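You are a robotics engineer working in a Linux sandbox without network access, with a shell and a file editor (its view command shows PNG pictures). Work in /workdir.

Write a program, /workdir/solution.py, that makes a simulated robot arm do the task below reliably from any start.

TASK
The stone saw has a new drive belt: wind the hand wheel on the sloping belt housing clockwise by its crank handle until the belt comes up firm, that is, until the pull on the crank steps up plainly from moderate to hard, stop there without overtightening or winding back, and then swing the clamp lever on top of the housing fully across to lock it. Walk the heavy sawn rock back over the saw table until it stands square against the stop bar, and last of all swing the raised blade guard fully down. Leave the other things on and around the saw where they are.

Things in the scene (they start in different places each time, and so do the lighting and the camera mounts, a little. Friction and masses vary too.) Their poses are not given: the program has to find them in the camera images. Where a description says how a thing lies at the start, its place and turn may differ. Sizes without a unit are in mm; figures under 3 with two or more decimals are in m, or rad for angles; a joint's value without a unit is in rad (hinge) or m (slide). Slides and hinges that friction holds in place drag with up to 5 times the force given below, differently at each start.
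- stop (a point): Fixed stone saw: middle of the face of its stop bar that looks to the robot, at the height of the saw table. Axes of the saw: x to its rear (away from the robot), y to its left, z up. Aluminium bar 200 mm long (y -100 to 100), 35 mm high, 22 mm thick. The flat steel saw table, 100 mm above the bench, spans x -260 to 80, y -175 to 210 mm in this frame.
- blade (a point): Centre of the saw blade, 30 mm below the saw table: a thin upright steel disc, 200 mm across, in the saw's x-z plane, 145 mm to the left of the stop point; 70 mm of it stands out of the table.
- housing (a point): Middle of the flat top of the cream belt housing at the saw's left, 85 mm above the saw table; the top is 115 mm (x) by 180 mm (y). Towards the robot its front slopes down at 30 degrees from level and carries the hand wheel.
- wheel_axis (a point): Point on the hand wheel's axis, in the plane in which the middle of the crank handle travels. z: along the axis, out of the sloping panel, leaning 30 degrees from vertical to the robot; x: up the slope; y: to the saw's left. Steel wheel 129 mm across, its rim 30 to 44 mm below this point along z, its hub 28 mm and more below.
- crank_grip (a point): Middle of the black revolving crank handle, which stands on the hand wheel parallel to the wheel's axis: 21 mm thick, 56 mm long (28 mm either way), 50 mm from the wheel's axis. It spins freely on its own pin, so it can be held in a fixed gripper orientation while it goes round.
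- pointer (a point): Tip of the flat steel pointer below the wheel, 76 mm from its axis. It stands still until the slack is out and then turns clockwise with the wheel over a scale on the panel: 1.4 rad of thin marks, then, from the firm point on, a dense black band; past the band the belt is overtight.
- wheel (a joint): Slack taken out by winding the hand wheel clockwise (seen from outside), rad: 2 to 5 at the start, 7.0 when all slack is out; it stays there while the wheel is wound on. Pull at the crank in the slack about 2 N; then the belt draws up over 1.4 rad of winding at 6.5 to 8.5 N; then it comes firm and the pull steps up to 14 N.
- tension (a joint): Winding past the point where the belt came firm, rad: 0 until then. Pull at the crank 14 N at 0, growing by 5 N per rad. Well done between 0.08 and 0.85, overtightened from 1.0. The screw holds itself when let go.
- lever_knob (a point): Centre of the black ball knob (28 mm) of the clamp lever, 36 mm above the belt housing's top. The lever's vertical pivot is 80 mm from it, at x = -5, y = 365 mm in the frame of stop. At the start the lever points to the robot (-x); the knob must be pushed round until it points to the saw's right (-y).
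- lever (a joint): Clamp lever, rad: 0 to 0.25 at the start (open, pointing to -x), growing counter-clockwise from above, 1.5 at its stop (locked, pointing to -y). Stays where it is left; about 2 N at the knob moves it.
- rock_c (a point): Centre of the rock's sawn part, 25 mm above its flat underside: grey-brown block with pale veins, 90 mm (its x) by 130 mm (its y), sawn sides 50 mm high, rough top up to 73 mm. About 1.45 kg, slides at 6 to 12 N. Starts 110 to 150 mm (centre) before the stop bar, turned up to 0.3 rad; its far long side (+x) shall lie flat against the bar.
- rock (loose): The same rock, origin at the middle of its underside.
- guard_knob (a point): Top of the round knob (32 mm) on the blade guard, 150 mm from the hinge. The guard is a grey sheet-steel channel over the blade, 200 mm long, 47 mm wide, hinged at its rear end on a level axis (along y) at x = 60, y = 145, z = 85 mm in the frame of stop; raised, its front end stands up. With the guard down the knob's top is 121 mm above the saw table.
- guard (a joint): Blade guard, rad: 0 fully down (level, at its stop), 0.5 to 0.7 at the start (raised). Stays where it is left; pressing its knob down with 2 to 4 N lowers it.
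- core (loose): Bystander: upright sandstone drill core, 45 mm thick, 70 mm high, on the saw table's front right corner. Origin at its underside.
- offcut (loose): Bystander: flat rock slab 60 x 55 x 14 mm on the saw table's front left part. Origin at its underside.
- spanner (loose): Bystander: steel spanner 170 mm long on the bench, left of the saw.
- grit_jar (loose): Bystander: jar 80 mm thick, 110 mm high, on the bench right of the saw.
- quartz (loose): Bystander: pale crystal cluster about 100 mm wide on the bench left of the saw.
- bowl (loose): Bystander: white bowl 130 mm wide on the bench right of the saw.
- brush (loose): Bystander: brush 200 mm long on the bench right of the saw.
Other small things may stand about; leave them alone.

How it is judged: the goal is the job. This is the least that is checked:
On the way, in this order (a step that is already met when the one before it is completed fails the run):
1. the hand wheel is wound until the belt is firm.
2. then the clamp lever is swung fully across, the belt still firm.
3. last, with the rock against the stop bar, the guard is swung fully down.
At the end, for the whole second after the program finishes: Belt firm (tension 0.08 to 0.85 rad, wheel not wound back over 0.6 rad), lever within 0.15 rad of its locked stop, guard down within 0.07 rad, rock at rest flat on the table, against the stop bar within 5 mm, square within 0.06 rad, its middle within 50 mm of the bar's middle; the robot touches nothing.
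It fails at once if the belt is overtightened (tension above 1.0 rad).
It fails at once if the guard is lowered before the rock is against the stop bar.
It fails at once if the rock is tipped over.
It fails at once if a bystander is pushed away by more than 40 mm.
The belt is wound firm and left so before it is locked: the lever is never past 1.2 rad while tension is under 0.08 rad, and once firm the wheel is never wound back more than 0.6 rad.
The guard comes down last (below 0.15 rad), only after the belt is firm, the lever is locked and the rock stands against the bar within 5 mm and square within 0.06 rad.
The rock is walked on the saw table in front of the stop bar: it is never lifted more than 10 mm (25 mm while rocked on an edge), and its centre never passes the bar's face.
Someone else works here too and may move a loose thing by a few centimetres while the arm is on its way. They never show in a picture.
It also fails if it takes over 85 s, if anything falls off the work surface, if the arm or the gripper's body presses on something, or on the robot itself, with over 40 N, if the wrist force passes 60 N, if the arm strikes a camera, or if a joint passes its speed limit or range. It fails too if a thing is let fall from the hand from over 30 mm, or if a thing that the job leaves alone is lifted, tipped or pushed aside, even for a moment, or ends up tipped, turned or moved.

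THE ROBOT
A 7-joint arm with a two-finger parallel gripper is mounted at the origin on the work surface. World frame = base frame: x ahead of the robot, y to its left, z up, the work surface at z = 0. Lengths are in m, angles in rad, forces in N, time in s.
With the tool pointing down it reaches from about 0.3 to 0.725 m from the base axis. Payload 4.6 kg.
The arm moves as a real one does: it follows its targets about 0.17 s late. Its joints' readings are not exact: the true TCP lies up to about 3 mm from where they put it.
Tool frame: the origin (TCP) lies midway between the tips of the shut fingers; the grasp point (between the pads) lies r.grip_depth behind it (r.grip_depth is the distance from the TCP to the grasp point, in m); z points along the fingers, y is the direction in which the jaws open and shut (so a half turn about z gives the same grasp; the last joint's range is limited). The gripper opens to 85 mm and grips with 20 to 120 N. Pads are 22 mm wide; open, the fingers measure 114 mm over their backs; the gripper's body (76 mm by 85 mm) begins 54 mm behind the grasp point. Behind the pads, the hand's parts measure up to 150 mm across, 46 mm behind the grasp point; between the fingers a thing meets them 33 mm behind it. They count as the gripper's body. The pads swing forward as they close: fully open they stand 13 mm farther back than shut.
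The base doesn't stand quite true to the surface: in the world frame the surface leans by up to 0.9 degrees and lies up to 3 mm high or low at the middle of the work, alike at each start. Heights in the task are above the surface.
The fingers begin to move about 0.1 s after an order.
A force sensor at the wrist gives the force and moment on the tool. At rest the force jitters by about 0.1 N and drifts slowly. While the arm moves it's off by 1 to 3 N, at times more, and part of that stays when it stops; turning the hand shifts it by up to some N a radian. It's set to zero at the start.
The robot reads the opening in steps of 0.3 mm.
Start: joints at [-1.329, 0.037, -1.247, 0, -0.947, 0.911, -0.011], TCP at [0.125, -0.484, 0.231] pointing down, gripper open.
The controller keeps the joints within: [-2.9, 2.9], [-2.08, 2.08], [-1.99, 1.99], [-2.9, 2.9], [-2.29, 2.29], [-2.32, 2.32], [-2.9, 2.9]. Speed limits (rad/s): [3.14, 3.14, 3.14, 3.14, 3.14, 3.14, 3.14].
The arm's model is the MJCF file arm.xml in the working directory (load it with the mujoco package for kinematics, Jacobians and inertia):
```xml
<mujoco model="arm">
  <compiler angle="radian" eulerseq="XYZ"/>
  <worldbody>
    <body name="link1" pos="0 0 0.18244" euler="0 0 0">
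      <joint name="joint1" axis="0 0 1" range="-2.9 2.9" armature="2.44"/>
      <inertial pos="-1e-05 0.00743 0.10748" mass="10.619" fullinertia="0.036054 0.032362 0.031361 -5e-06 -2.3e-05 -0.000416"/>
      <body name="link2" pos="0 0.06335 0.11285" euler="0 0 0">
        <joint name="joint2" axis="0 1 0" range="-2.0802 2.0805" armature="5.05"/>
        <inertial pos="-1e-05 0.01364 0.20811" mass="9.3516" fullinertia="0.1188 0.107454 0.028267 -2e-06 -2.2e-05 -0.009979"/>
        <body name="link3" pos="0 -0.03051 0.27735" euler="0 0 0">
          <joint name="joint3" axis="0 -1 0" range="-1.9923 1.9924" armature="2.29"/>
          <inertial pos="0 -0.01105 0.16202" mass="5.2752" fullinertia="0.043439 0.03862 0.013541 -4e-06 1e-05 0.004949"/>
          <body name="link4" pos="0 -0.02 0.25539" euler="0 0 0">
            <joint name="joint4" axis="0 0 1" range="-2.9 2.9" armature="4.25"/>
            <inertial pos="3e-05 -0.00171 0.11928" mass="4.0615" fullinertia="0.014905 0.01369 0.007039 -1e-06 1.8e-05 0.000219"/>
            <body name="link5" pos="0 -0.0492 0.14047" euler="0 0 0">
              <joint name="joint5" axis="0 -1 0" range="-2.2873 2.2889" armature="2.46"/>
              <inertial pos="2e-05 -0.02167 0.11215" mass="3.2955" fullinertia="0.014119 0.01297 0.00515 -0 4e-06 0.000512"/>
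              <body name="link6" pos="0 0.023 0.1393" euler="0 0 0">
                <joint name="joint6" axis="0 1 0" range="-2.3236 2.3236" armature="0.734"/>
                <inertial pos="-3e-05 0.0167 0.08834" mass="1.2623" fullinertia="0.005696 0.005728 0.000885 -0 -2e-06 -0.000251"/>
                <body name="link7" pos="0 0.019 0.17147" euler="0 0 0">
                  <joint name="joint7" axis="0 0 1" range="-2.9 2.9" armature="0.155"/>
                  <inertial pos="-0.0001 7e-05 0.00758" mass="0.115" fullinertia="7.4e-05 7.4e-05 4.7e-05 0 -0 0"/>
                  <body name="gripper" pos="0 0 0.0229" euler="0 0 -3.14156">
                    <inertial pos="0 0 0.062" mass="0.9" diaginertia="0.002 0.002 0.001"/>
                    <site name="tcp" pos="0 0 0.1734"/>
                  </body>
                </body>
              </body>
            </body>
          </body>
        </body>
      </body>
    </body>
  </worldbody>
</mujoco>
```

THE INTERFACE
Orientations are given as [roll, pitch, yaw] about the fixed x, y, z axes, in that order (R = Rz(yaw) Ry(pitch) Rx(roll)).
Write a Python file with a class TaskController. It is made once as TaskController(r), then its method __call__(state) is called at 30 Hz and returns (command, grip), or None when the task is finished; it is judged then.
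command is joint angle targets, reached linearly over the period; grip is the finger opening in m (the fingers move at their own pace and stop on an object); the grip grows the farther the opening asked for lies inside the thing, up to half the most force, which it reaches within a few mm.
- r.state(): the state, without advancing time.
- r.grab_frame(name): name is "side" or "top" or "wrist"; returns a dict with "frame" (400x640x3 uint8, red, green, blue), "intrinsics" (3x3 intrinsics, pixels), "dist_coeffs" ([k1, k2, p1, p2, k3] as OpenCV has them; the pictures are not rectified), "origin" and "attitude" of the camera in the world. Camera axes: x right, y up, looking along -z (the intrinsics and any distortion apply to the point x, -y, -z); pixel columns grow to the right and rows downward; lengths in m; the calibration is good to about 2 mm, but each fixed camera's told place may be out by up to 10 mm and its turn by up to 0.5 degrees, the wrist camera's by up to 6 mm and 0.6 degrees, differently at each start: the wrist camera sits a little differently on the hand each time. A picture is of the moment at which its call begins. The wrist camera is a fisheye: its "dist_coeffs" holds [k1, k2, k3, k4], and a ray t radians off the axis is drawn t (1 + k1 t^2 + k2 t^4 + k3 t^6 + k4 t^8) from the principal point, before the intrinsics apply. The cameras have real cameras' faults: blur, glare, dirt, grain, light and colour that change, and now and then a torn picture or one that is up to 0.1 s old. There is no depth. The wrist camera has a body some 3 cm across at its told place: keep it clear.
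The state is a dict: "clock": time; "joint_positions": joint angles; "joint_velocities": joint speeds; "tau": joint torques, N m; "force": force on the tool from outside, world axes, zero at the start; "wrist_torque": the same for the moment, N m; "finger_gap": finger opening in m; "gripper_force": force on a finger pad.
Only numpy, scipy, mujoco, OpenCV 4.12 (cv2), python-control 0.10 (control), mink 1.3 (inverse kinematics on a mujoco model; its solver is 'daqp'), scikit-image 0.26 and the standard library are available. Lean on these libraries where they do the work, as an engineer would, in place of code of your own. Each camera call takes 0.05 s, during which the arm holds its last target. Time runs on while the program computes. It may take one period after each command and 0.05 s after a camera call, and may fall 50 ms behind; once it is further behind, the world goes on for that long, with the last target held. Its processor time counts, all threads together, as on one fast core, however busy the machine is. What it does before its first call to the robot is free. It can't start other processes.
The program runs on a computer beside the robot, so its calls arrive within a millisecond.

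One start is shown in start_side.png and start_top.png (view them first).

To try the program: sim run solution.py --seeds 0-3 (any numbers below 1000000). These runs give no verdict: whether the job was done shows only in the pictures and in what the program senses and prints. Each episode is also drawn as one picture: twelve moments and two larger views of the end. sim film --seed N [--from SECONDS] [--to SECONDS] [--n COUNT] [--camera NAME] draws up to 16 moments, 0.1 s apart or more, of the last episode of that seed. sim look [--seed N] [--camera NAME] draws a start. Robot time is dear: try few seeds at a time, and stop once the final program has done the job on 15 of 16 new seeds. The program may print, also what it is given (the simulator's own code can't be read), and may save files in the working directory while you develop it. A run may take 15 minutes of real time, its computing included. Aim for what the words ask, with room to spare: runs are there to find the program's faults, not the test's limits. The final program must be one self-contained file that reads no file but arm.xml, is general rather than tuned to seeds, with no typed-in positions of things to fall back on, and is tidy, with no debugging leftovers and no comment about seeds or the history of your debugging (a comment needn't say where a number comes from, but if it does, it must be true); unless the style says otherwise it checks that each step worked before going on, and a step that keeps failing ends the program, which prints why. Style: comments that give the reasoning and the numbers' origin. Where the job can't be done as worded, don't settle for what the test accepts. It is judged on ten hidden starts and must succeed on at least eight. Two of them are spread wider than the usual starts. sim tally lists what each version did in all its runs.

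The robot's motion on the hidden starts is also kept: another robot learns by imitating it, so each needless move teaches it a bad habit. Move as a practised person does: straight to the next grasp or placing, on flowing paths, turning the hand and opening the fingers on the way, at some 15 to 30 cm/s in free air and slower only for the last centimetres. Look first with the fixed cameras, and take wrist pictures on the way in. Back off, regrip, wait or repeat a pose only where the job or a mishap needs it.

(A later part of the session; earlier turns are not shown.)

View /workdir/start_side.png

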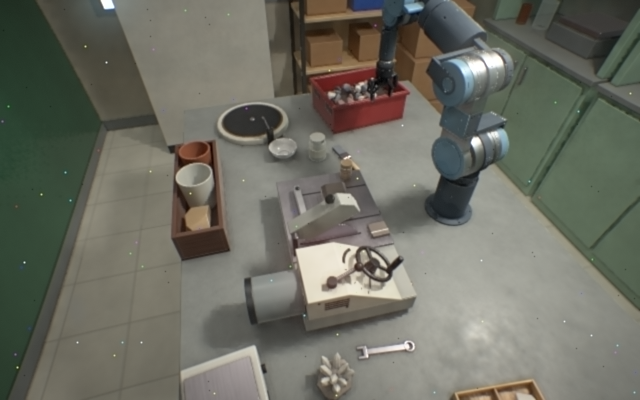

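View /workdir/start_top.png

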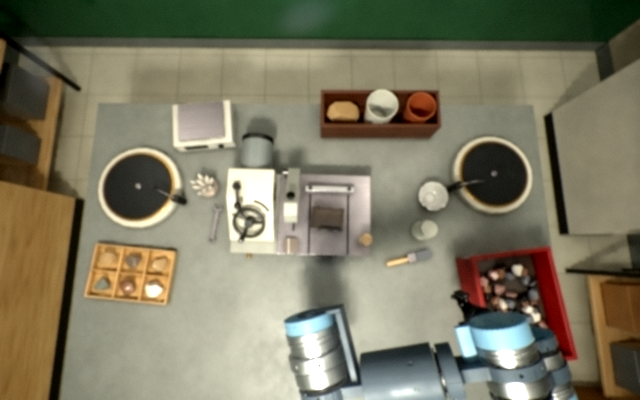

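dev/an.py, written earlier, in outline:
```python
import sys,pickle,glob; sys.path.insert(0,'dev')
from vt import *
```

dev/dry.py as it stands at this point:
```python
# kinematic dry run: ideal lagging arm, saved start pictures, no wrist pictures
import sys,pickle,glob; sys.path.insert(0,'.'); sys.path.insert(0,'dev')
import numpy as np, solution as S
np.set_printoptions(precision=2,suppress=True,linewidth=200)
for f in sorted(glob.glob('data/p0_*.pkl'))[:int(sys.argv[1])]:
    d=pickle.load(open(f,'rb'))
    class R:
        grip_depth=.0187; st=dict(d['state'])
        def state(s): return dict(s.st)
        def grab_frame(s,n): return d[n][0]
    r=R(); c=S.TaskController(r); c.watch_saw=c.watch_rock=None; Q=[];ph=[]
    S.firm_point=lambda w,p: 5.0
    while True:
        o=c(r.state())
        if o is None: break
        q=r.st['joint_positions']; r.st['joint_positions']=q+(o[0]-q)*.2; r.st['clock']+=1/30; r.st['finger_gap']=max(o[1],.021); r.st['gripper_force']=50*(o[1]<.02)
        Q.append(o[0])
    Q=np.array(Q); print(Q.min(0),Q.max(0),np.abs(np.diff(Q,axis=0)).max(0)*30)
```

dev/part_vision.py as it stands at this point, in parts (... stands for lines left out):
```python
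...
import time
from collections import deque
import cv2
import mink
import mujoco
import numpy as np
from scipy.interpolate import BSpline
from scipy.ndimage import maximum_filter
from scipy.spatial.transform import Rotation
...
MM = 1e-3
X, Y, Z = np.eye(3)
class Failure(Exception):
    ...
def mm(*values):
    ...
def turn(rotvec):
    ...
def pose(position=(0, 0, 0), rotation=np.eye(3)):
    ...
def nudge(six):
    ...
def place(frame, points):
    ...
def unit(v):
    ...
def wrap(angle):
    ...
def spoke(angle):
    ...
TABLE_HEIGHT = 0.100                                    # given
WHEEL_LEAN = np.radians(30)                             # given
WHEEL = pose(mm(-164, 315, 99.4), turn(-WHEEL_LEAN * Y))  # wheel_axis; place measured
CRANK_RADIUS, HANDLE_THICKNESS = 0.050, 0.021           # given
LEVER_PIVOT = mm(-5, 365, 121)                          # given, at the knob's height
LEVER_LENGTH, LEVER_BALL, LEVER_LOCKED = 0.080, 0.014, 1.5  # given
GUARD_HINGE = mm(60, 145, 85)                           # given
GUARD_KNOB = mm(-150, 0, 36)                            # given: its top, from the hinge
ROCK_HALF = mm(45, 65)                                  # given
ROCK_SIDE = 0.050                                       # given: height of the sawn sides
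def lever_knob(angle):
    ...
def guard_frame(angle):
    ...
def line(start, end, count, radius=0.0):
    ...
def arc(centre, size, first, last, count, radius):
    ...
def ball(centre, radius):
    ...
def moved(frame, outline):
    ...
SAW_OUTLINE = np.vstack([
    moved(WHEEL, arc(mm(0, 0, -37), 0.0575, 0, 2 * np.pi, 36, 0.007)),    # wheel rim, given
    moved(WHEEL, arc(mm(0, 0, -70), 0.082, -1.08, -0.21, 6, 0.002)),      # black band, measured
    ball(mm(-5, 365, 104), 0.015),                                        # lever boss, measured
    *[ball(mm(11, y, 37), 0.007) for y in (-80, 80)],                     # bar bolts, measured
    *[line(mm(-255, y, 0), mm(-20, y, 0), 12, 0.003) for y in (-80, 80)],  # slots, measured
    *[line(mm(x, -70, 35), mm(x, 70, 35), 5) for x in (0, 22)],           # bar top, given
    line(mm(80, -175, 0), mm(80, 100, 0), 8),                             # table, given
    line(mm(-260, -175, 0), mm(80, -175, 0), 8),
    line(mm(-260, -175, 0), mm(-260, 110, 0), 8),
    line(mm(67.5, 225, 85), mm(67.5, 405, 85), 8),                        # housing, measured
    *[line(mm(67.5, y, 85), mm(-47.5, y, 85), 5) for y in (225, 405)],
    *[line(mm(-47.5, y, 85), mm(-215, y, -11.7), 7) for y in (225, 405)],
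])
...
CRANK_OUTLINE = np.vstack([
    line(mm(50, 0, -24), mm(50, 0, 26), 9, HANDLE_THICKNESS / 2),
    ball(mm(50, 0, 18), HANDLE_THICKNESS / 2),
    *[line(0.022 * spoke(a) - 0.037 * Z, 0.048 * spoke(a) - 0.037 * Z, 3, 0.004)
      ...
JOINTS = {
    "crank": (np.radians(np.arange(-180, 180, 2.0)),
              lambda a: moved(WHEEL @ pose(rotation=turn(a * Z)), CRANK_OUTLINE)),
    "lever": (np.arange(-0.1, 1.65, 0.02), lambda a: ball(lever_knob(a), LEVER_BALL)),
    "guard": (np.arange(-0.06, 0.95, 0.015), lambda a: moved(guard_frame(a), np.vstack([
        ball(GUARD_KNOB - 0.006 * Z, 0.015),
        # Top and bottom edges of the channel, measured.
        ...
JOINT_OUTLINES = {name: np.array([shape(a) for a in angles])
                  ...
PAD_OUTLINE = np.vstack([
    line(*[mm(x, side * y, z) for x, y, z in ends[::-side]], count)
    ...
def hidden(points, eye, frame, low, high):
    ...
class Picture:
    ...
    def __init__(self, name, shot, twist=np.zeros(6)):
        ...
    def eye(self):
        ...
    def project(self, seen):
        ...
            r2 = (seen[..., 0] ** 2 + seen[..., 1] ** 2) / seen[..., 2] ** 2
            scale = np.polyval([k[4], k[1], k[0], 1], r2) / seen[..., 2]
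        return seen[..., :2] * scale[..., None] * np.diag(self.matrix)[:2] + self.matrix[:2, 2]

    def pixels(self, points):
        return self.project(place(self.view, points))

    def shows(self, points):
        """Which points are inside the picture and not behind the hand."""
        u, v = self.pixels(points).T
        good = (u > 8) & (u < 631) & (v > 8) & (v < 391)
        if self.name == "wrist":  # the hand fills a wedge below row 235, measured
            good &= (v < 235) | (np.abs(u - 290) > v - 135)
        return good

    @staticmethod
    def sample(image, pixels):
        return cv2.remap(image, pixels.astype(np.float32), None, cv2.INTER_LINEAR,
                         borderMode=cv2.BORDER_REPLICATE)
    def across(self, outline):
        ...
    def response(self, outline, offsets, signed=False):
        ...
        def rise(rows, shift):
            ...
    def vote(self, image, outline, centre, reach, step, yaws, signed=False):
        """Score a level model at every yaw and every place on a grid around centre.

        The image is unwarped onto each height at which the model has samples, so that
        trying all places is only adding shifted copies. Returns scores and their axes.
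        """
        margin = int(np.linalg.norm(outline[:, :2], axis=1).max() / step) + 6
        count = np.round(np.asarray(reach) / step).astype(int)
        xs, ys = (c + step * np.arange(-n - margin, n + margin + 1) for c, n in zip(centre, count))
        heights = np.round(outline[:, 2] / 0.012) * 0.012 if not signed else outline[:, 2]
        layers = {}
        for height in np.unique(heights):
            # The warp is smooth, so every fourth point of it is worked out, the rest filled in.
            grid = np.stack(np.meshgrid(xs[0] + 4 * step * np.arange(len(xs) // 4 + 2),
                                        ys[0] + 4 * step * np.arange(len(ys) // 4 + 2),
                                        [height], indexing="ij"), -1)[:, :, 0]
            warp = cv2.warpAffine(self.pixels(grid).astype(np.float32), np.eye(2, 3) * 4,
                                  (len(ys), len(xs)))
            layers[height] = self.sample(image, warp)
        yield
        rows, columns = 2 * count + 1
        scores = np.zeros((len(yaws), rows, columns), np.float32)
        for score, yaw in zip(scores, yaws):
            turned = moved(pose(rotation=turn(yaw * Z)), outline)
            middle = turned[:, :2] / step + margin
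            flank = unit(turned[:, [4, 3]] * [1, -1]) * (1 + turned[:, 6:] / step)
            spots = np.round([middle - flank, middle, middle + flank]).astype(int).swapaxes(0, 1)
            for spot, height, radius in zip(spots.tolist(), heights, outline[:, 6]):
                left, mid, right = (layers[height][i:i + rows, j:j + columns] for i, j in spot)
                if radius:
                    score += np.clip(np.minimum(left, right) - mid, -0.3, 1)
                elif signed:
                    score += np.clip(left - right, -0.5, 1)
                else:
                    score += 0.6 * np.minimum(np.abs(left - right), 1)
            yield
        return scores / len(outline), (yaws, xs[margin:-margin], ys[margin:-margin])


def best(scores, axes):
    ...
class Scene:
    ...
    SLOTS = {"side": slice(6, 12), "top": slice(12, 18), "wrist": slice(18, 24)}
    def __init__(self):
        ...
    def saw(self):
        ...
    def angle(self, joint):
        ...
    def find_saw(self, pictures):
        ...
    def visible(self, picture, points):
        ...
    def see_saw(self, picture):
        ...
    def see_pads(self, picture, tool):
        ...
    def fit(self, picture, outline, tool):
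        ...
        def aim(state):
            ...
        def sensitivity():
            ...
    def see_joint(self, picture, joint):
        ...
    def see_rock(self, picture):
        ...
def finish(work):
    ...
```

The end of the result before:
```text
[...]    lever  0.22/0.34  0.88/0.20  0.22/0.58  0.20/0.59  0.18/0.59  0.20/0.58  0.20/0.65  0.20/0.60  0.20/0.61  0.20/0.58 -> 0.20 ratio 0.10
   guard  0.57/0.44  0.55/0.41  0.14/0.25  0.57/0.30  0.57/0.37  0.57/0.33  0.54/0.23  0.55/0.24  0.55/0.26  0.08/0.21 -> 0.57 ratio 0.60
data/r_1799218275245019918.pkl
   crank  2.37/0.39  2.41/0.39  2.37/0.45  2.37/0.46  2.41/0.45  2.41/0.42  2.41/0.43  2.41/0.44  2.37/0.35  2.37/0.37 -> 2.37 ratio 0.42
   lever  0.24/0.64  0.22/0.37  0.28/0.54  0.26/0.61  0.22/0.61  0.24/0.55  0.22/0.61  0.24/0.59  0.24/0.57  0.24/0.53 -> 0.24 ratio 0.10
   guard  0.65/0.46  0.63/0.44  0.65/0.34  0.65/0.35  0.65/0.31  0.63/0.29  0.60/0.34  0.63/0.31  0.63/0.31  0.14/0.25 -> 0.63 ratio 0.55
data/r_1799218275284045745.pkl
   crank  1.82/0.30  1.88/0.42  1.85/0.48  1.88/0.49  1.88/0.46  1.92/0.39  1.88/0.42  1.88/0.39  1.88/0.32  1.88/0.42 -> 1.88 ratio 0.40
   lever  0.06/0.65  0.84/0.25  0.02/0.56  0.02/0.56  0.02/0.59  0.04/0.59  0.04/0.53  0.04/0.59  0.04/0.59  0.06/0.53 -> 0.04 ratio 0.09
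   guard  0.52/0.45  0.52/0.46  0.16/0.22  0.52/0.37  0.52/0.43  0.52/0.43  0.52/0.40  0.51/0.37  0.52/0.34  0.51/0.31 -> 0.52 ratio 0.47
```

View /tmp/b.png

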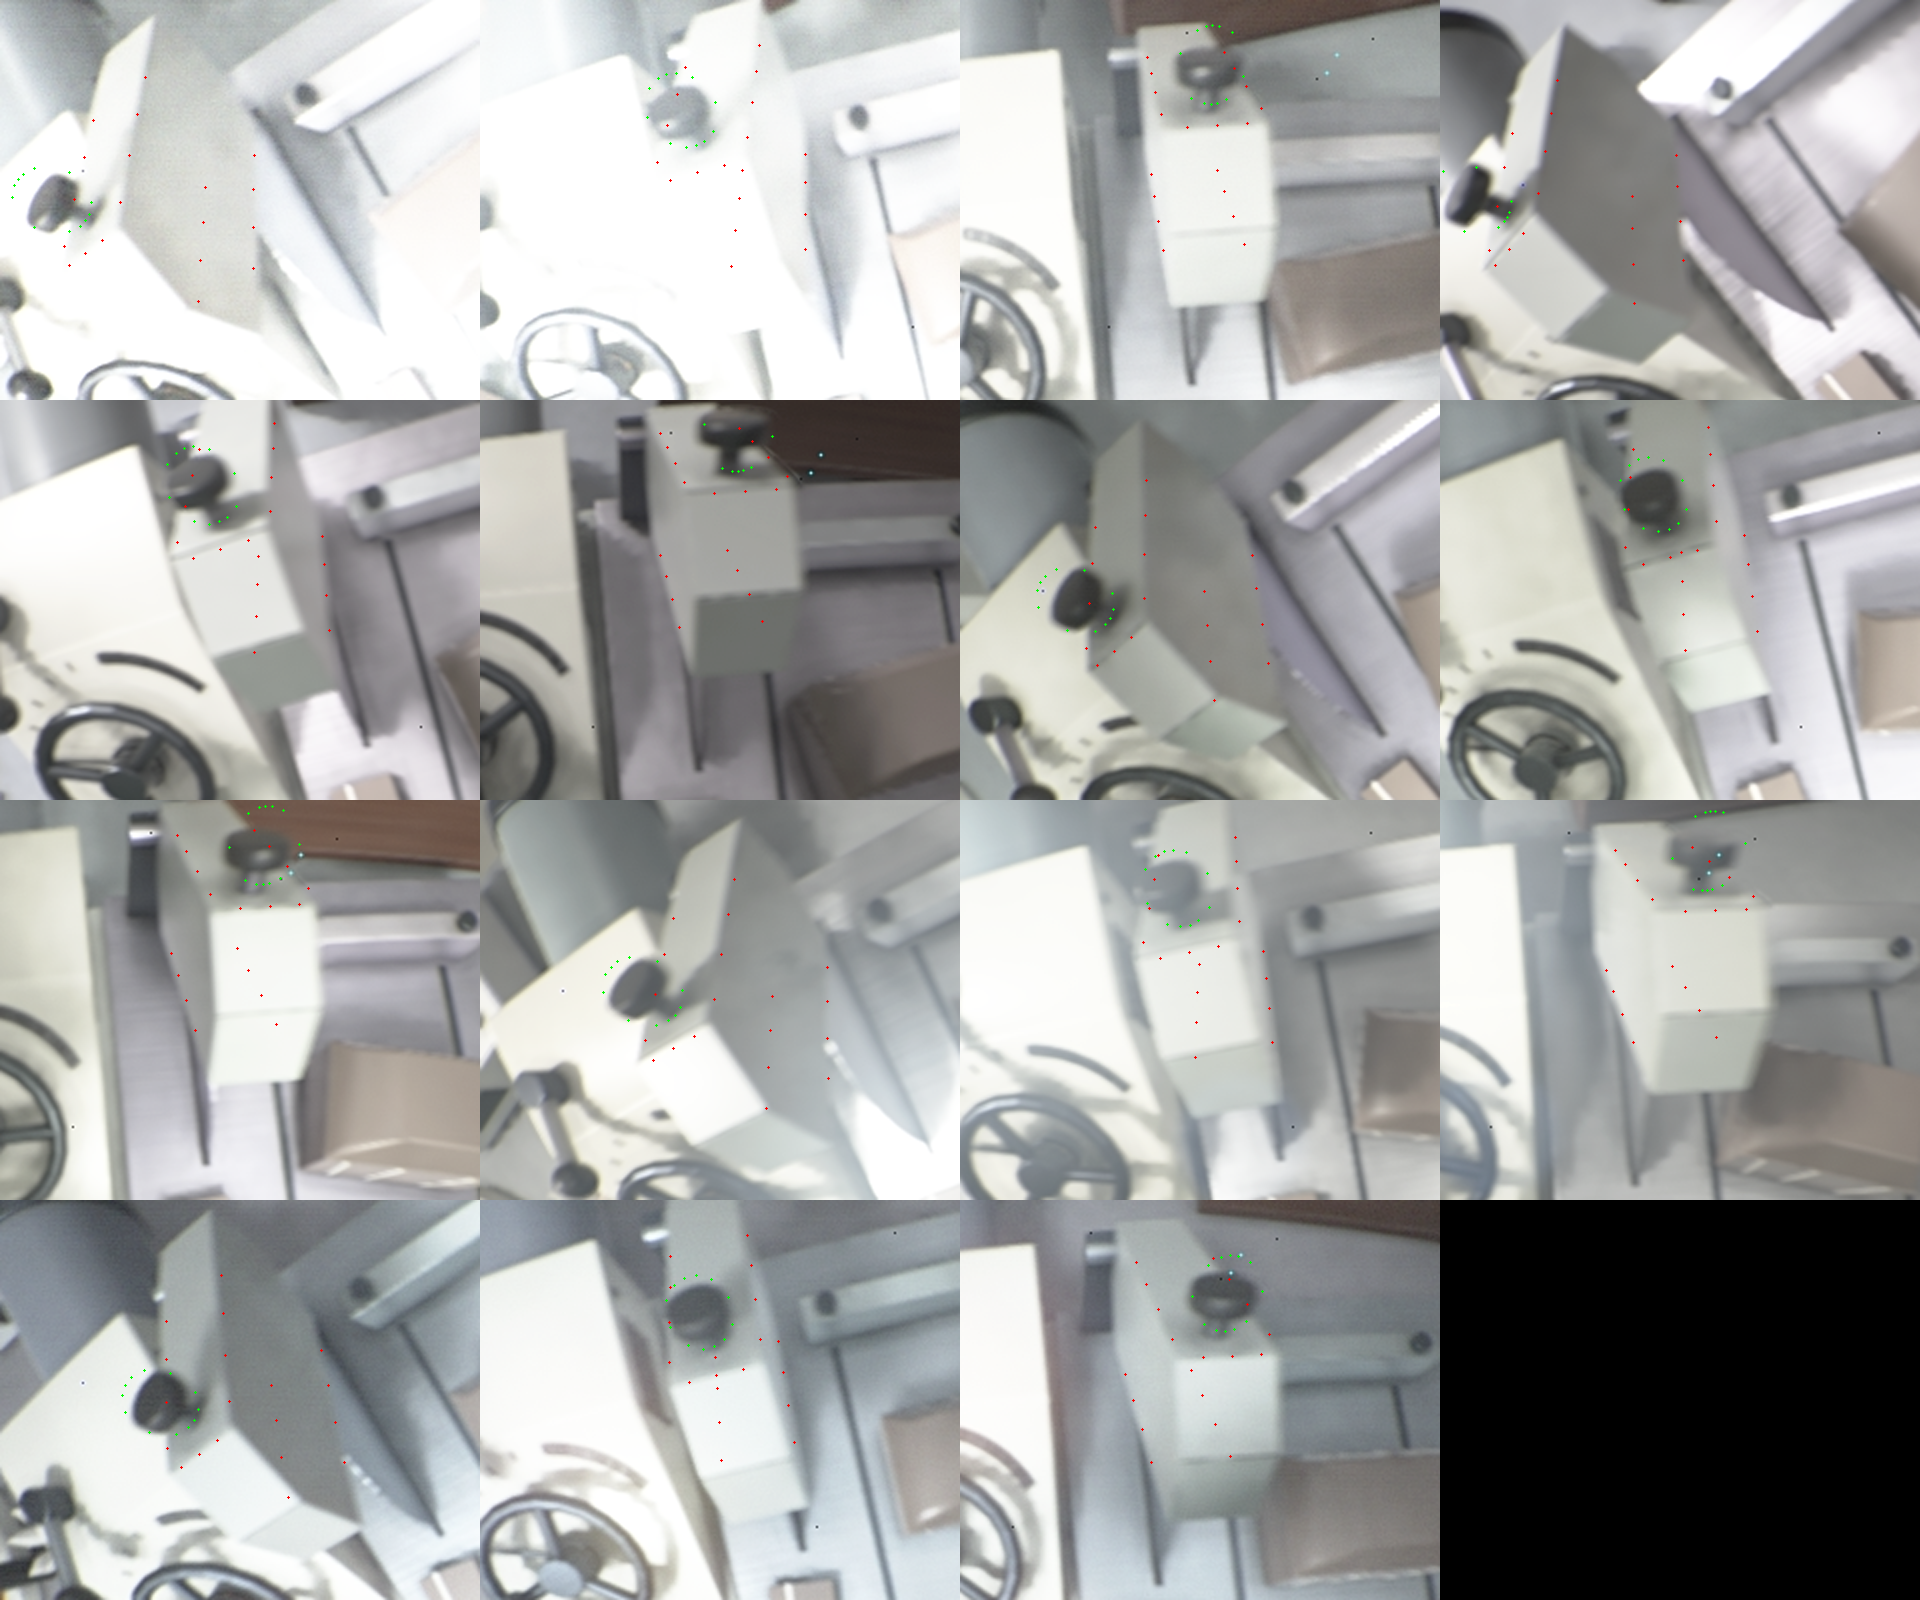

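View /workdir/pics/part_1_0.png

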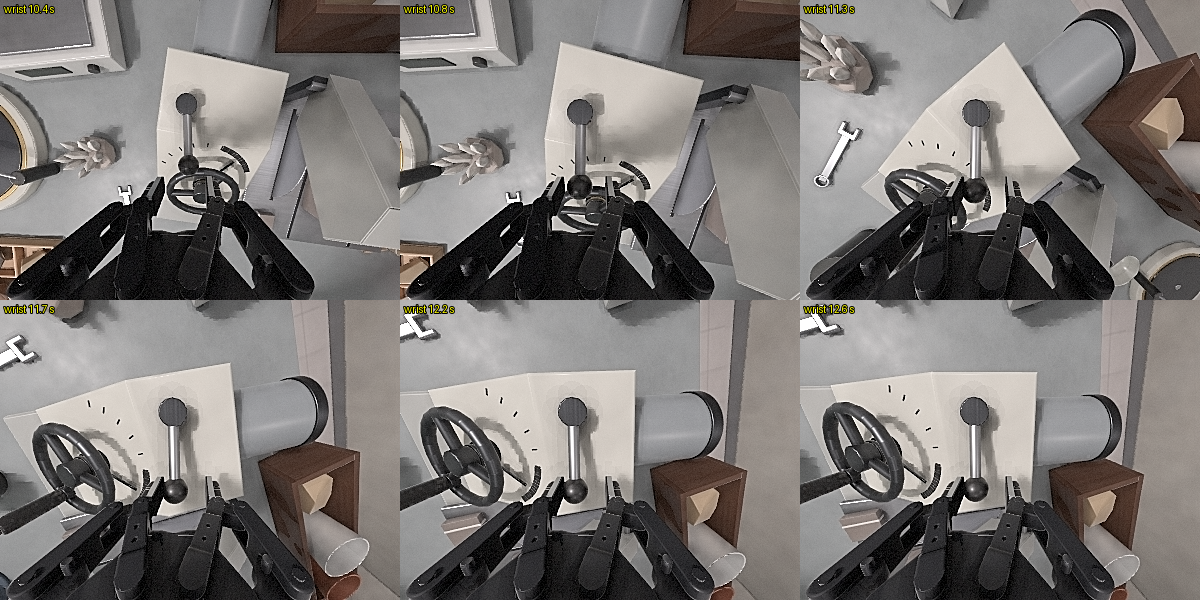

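```bash
cd /workdir; cat > dev/rt.py <<'E'
import sys; sys.path.insert(0,'dev')
from an import *
import os
def load():
    D=[]
    for f in sorted(glob.glob('data/p0_*.pkl')):
        d=pickle.load(open(f,'rb')); sc=Scene(); P=[Picture(n,med(d[n])) for n in ('top','side')]
        sc.find_saw(P); [finish(sc.see_saw(p)) for p in P]; finish(sc.see_rock(P[0]))
        D.append((P[0],sc.rock if sc.rock is not None else np.array([-.125,0,-.25]),'top'))
    for f in sorted(glob.glob('data/r_*'))[1:]:
        L=pickle.load(open(f,'rb')); rk=[v['rock'][1] for i,ph,v in L['pics'] if 'set_rock' in ph and 'rock' in v]
        for i,ph,v in L['pics']:
            p=Picture('wrist',L['shots'][i]); p.view=v['view']
            if 'set_rock' in ph: D.append((p,rk[-1],'in'))
            if 'guard' in ph: D.append((p,np.array([-.045,0,0]),'out'))
    return D
corners = np.c_[ROCK_HALF * [[1, -1], [1, 1], [-1, 1], [-1, -1]], np.zeros(4)]
def ev(p,g,img):
    eye = (p.eye - (*g[:2], 0)) @ turn(g[2] * Z); edges = []
    for start, end in zip(corners, np.roll(corners, -1, 0)):
        lift = Z * (0 if np.cross(end - start, eye - start)[2] < 0 else ROCK_SIDE); edges.append(line(start + lift, end + lift, 6))
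    s,(ya,xs,ys)=finish(p.vote(img,np.vstack(edges),(-0.125, 0.0), (0.095, 0.09),.005,np.arange(-0.6, 0.61, 0.075),True))
    near=(np.abs(ya-g[2])<.2)[:,None,None]&(np.abs(xs-g[0])<.014)[None,:,None]&(np.abs(ys-g[1])<.02)[None,None,:]
    return s[near].max(),s[~near].max()
def feat(p,wl,floor,k,off=8):
    c=cv2.log(cv2.GaussianBlur(p.rgb.astype(np.float32),(0,0),1.2)+off)
    b=cv2.transform(c,np.array([[1.,-wl,-1.]]))
    if k==0: return b/floor
    m=np.stack(np.meshgrid(np.linspace(-.24,-.01,16),np.linspace(-.11,.11,16),[.02]),-1).reshape(-1,3); m=m[p.shows(m)]
    v=p.sample(b,p.pixels(m)[None]); return b/(floor+k*(np.percentile(v,85)-np.percentile(v,35)))
if __name__=='__main__':
    D=load()
    for a in [(.25,.2,0),(.25,.01,.4),(0,.01,.4),(.1,.01,.4),(.1,.01,.25),(.5,.01,.4),(.25,.005,.25),(.1,.04,0),(.25,.06,0)]:
        r=np.array([ev(p,g,feat(p,*a)) for p,g,_ in D]); k=np.array([d[2] for d in D])
        print(a,*['| %s true %s false max %.2f wrong %d'%(n,np.percentile(r[k==n,0],[0,10,50]).round(2),r[k==n,1].max(),(r[k==n,0]<r[k==n,1]).sum()) for n in ('top','in','out')])
E
python - <<'E'
s=open('/workdir/dev/part_vision.py').read()
s=s.replace("""            layers[height] = self.sample(image, warp)
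""","""            layers[height] = np.where(self.inside(warp), self.sample(image, warp), np.nan)
""")
s=s.replace("""    def shows(self, points):
        \"\"\"Which points are inside the picture and not behind the hand.\"\"\"
        u, v = self.pixels(points).T
""","""    def shows(self, points):
        return self.inside(self.pixels(points))

    def inside(self, pixels):
        \"\"\"Which pixels are within the picture and not on the hand.\"\"\"
        u, v = pixels[..., 0], pixels[..., 1]
""")
s=s.replace("""                if radius:
                    score += np.clip(np.minimum(left, right) - mid, -0.3, 1)
                elif signed:
                    score += np.clip(left - right, -0.5, 1)
                else:
                    score += 0.6 * np.minimum(np.abs(left - right), 1)
""","""                if radius:
                    support = np.minimum(left, right) - mid
                else:
                    support = left - right if signed else 0.6 * np.abs(left - right)
                score += np.fmax(np.minimum(support, 1.0 if radius or signed else 0.6), -0.3)
""")
open('/workdir/dev/part_vision.py','w').write(s)
E
python dev/rt.py
```

```text
(0.25, 0.2, 0) | top true [0.04 0.43 0.62] false max 0.90 wrong 1 | in true [-0.03  0.08  0.45] false max 0.53 wrong 4 | out true [0.04 0.25 0.49] false max 0.52 wrong 0
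(0.25, 0.01, 0.4) | top true [0.26 0.8  0.9 ] false max 0.89 wrong 1 | in true [0.17 0.42 0.95] false max 0.83 wrong 2 | out true [0.46 0.68 0.96] false max 0.74 wrong 0
(0, 0.01, 0.4) | top true [0.05 0.87 0.91] false max 0.88 wrong 1 | in true [0.19 0.34 0.93] false max 0.80 wrong 2 | out true [0.5  0.67 0.96] false max 0.76 wrong 0
(0.1, 0.01, 0.4) | top true [0.06 0.83 0.9 ] false max 0.88 wrong 1 | in true [0.18 0.38 0.94] false max 0.75 wrong 2 | out true [0.51 0.68 0.99] false max 0.76 wrong 0
(0.1, 0.01, 0.25) | top true [0.12 0.92 0.97] false max 0.97 wrong 1 | in true [0.21 0.42 0.98] false max 0.86 wrong 3 | out true [0.51 0.73 1.  ] false max 0.79 wrong 0
(0.5, 0.01, 0.4) | top true [0.7  0.72 0.86] false max 0.89 wrong 2 | in true [0.1  0.4  0.89] false max 0.89 wrong 4 | out true [0.52 0.68 0.91] false max 0.83 wrong 2
(0.25, 0.005, 0.25) | top true [0.44 0.9  0.98] false max 0.98 wrong 1 | in true [0.25 0.46 1.  ] false max 0.90 wrong 5 | out true [0.61 0.79 1.  ] false max 0.86 wrong 0
(0.1, 0.04, 0) | top true [0.05 0.98 1.  ] false max 1.00 wrong 1 | in true [0.16 0.38 0.94] false max 0.88 wrong 2 | out true [0.21 0.59 1.  ] false max 0.78 wrong 0
(0.25, 0.06, 0) | top true [0.12 0.9  1.  ] false max 1.00 wrong 1 | in true [0.15 0.35 0.87] false max 0.86 wrong 3 | out true [0.14 0.52 0.94] false max 0.76 wrong 0
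```

```bash
cd /workdir; python - <<'E'
import sys; sys.path.insert(0,'dev')
from rt import *
D=load(); T=[]
for p,g,k in D:
    im=feat(p,.15,.01,.4); t,f=ev(p,g,im)
    if t<.8 or f>t-.08:
        print(k,g,t,f)
        a=draw(p,Scene(),None,1,out=np.vstack([moved(pose((*g[:2],0.05),turn(g[2]*Z)),line(a,b,8)) for a,b in zip(corners,np.roll(corners,-1,0))]))
        T+=[a]
grid(T[:12],3,'/tmp/b.png')
E
```

View /tmp/b.png

```text
top [-0.104  0.001 -0.   ] 0.9125586 0.88193107
top [-0.117 -0.002 -0.12 ] 0.8115971 0.7407897
top [-0.129  0.017  0.12 ] 0.87960404 0.826232
top [-0.125  0.    -0.25 ] 0.09564176 0.26158926
in [-0.118  0.01   0.12 ] 0.1801507 0.2973934
in [-0.118  0.01   0.12 ] 0.7129882 0.46927655
out [-0.045  0.     0.   ] 0.65817213 0.53124493
out [-0.045  0.     0.   ] 0.49119282 0.40381876
in [-0.143 -0.005  0.21 ] 0.20516503 0.53296006
in [-0.143 -0.005  0.21 ] 0.6508789 0.45421103
in [-0.141 -0.002 -0.21 ] 0.38983276 0.37270018
out [-0.045  0.     0.   ] 0.72369486 0.55110353
in [-0.127  0.003 -0.27 ] 0.40576097 0.26506934
in [-0.126 -0.003  0.015] 0.45076045 0.3170649
```

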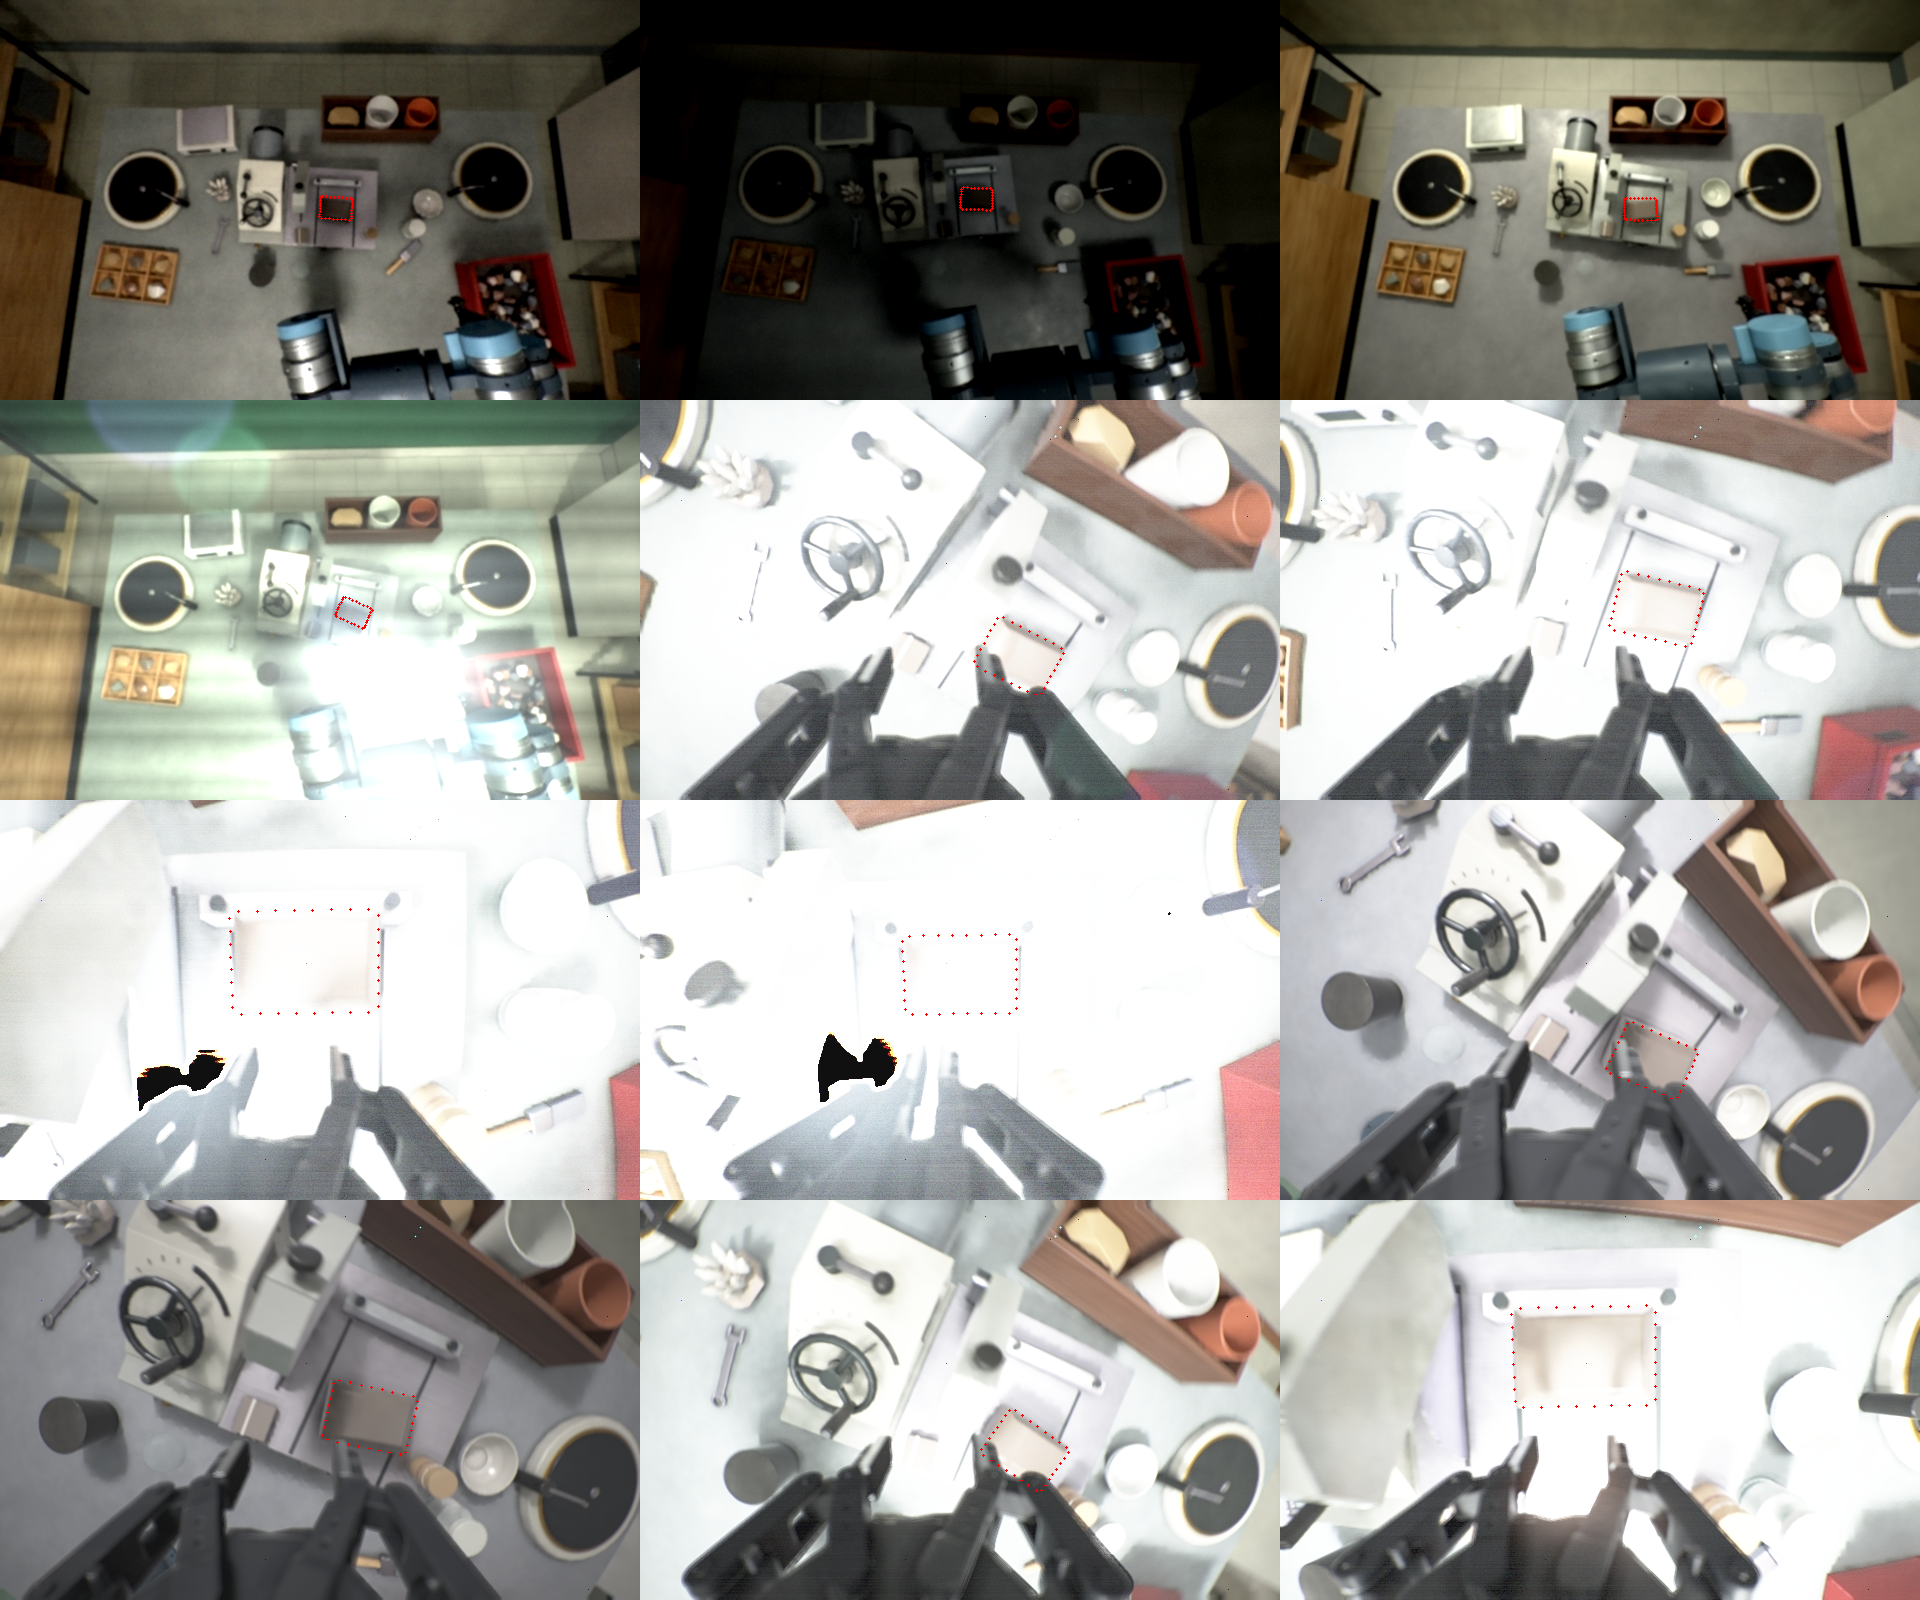

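```bash
cd /workdir; sim film --seed 2 --from 14.6 --to 19.6 --n 12 --camera wrist; ls -t pics | head -1; cp pics/$(ls -t pics | head -1) /tmp/c.png; python dev/an.py data/r_1799218275245019918.pkl >/dev/null
```

View /tmp/c.png

View /workdir/pics/film_19_2.png

```text
picture: /workdir/pics/part_2_2.png
part_2_2.png
```

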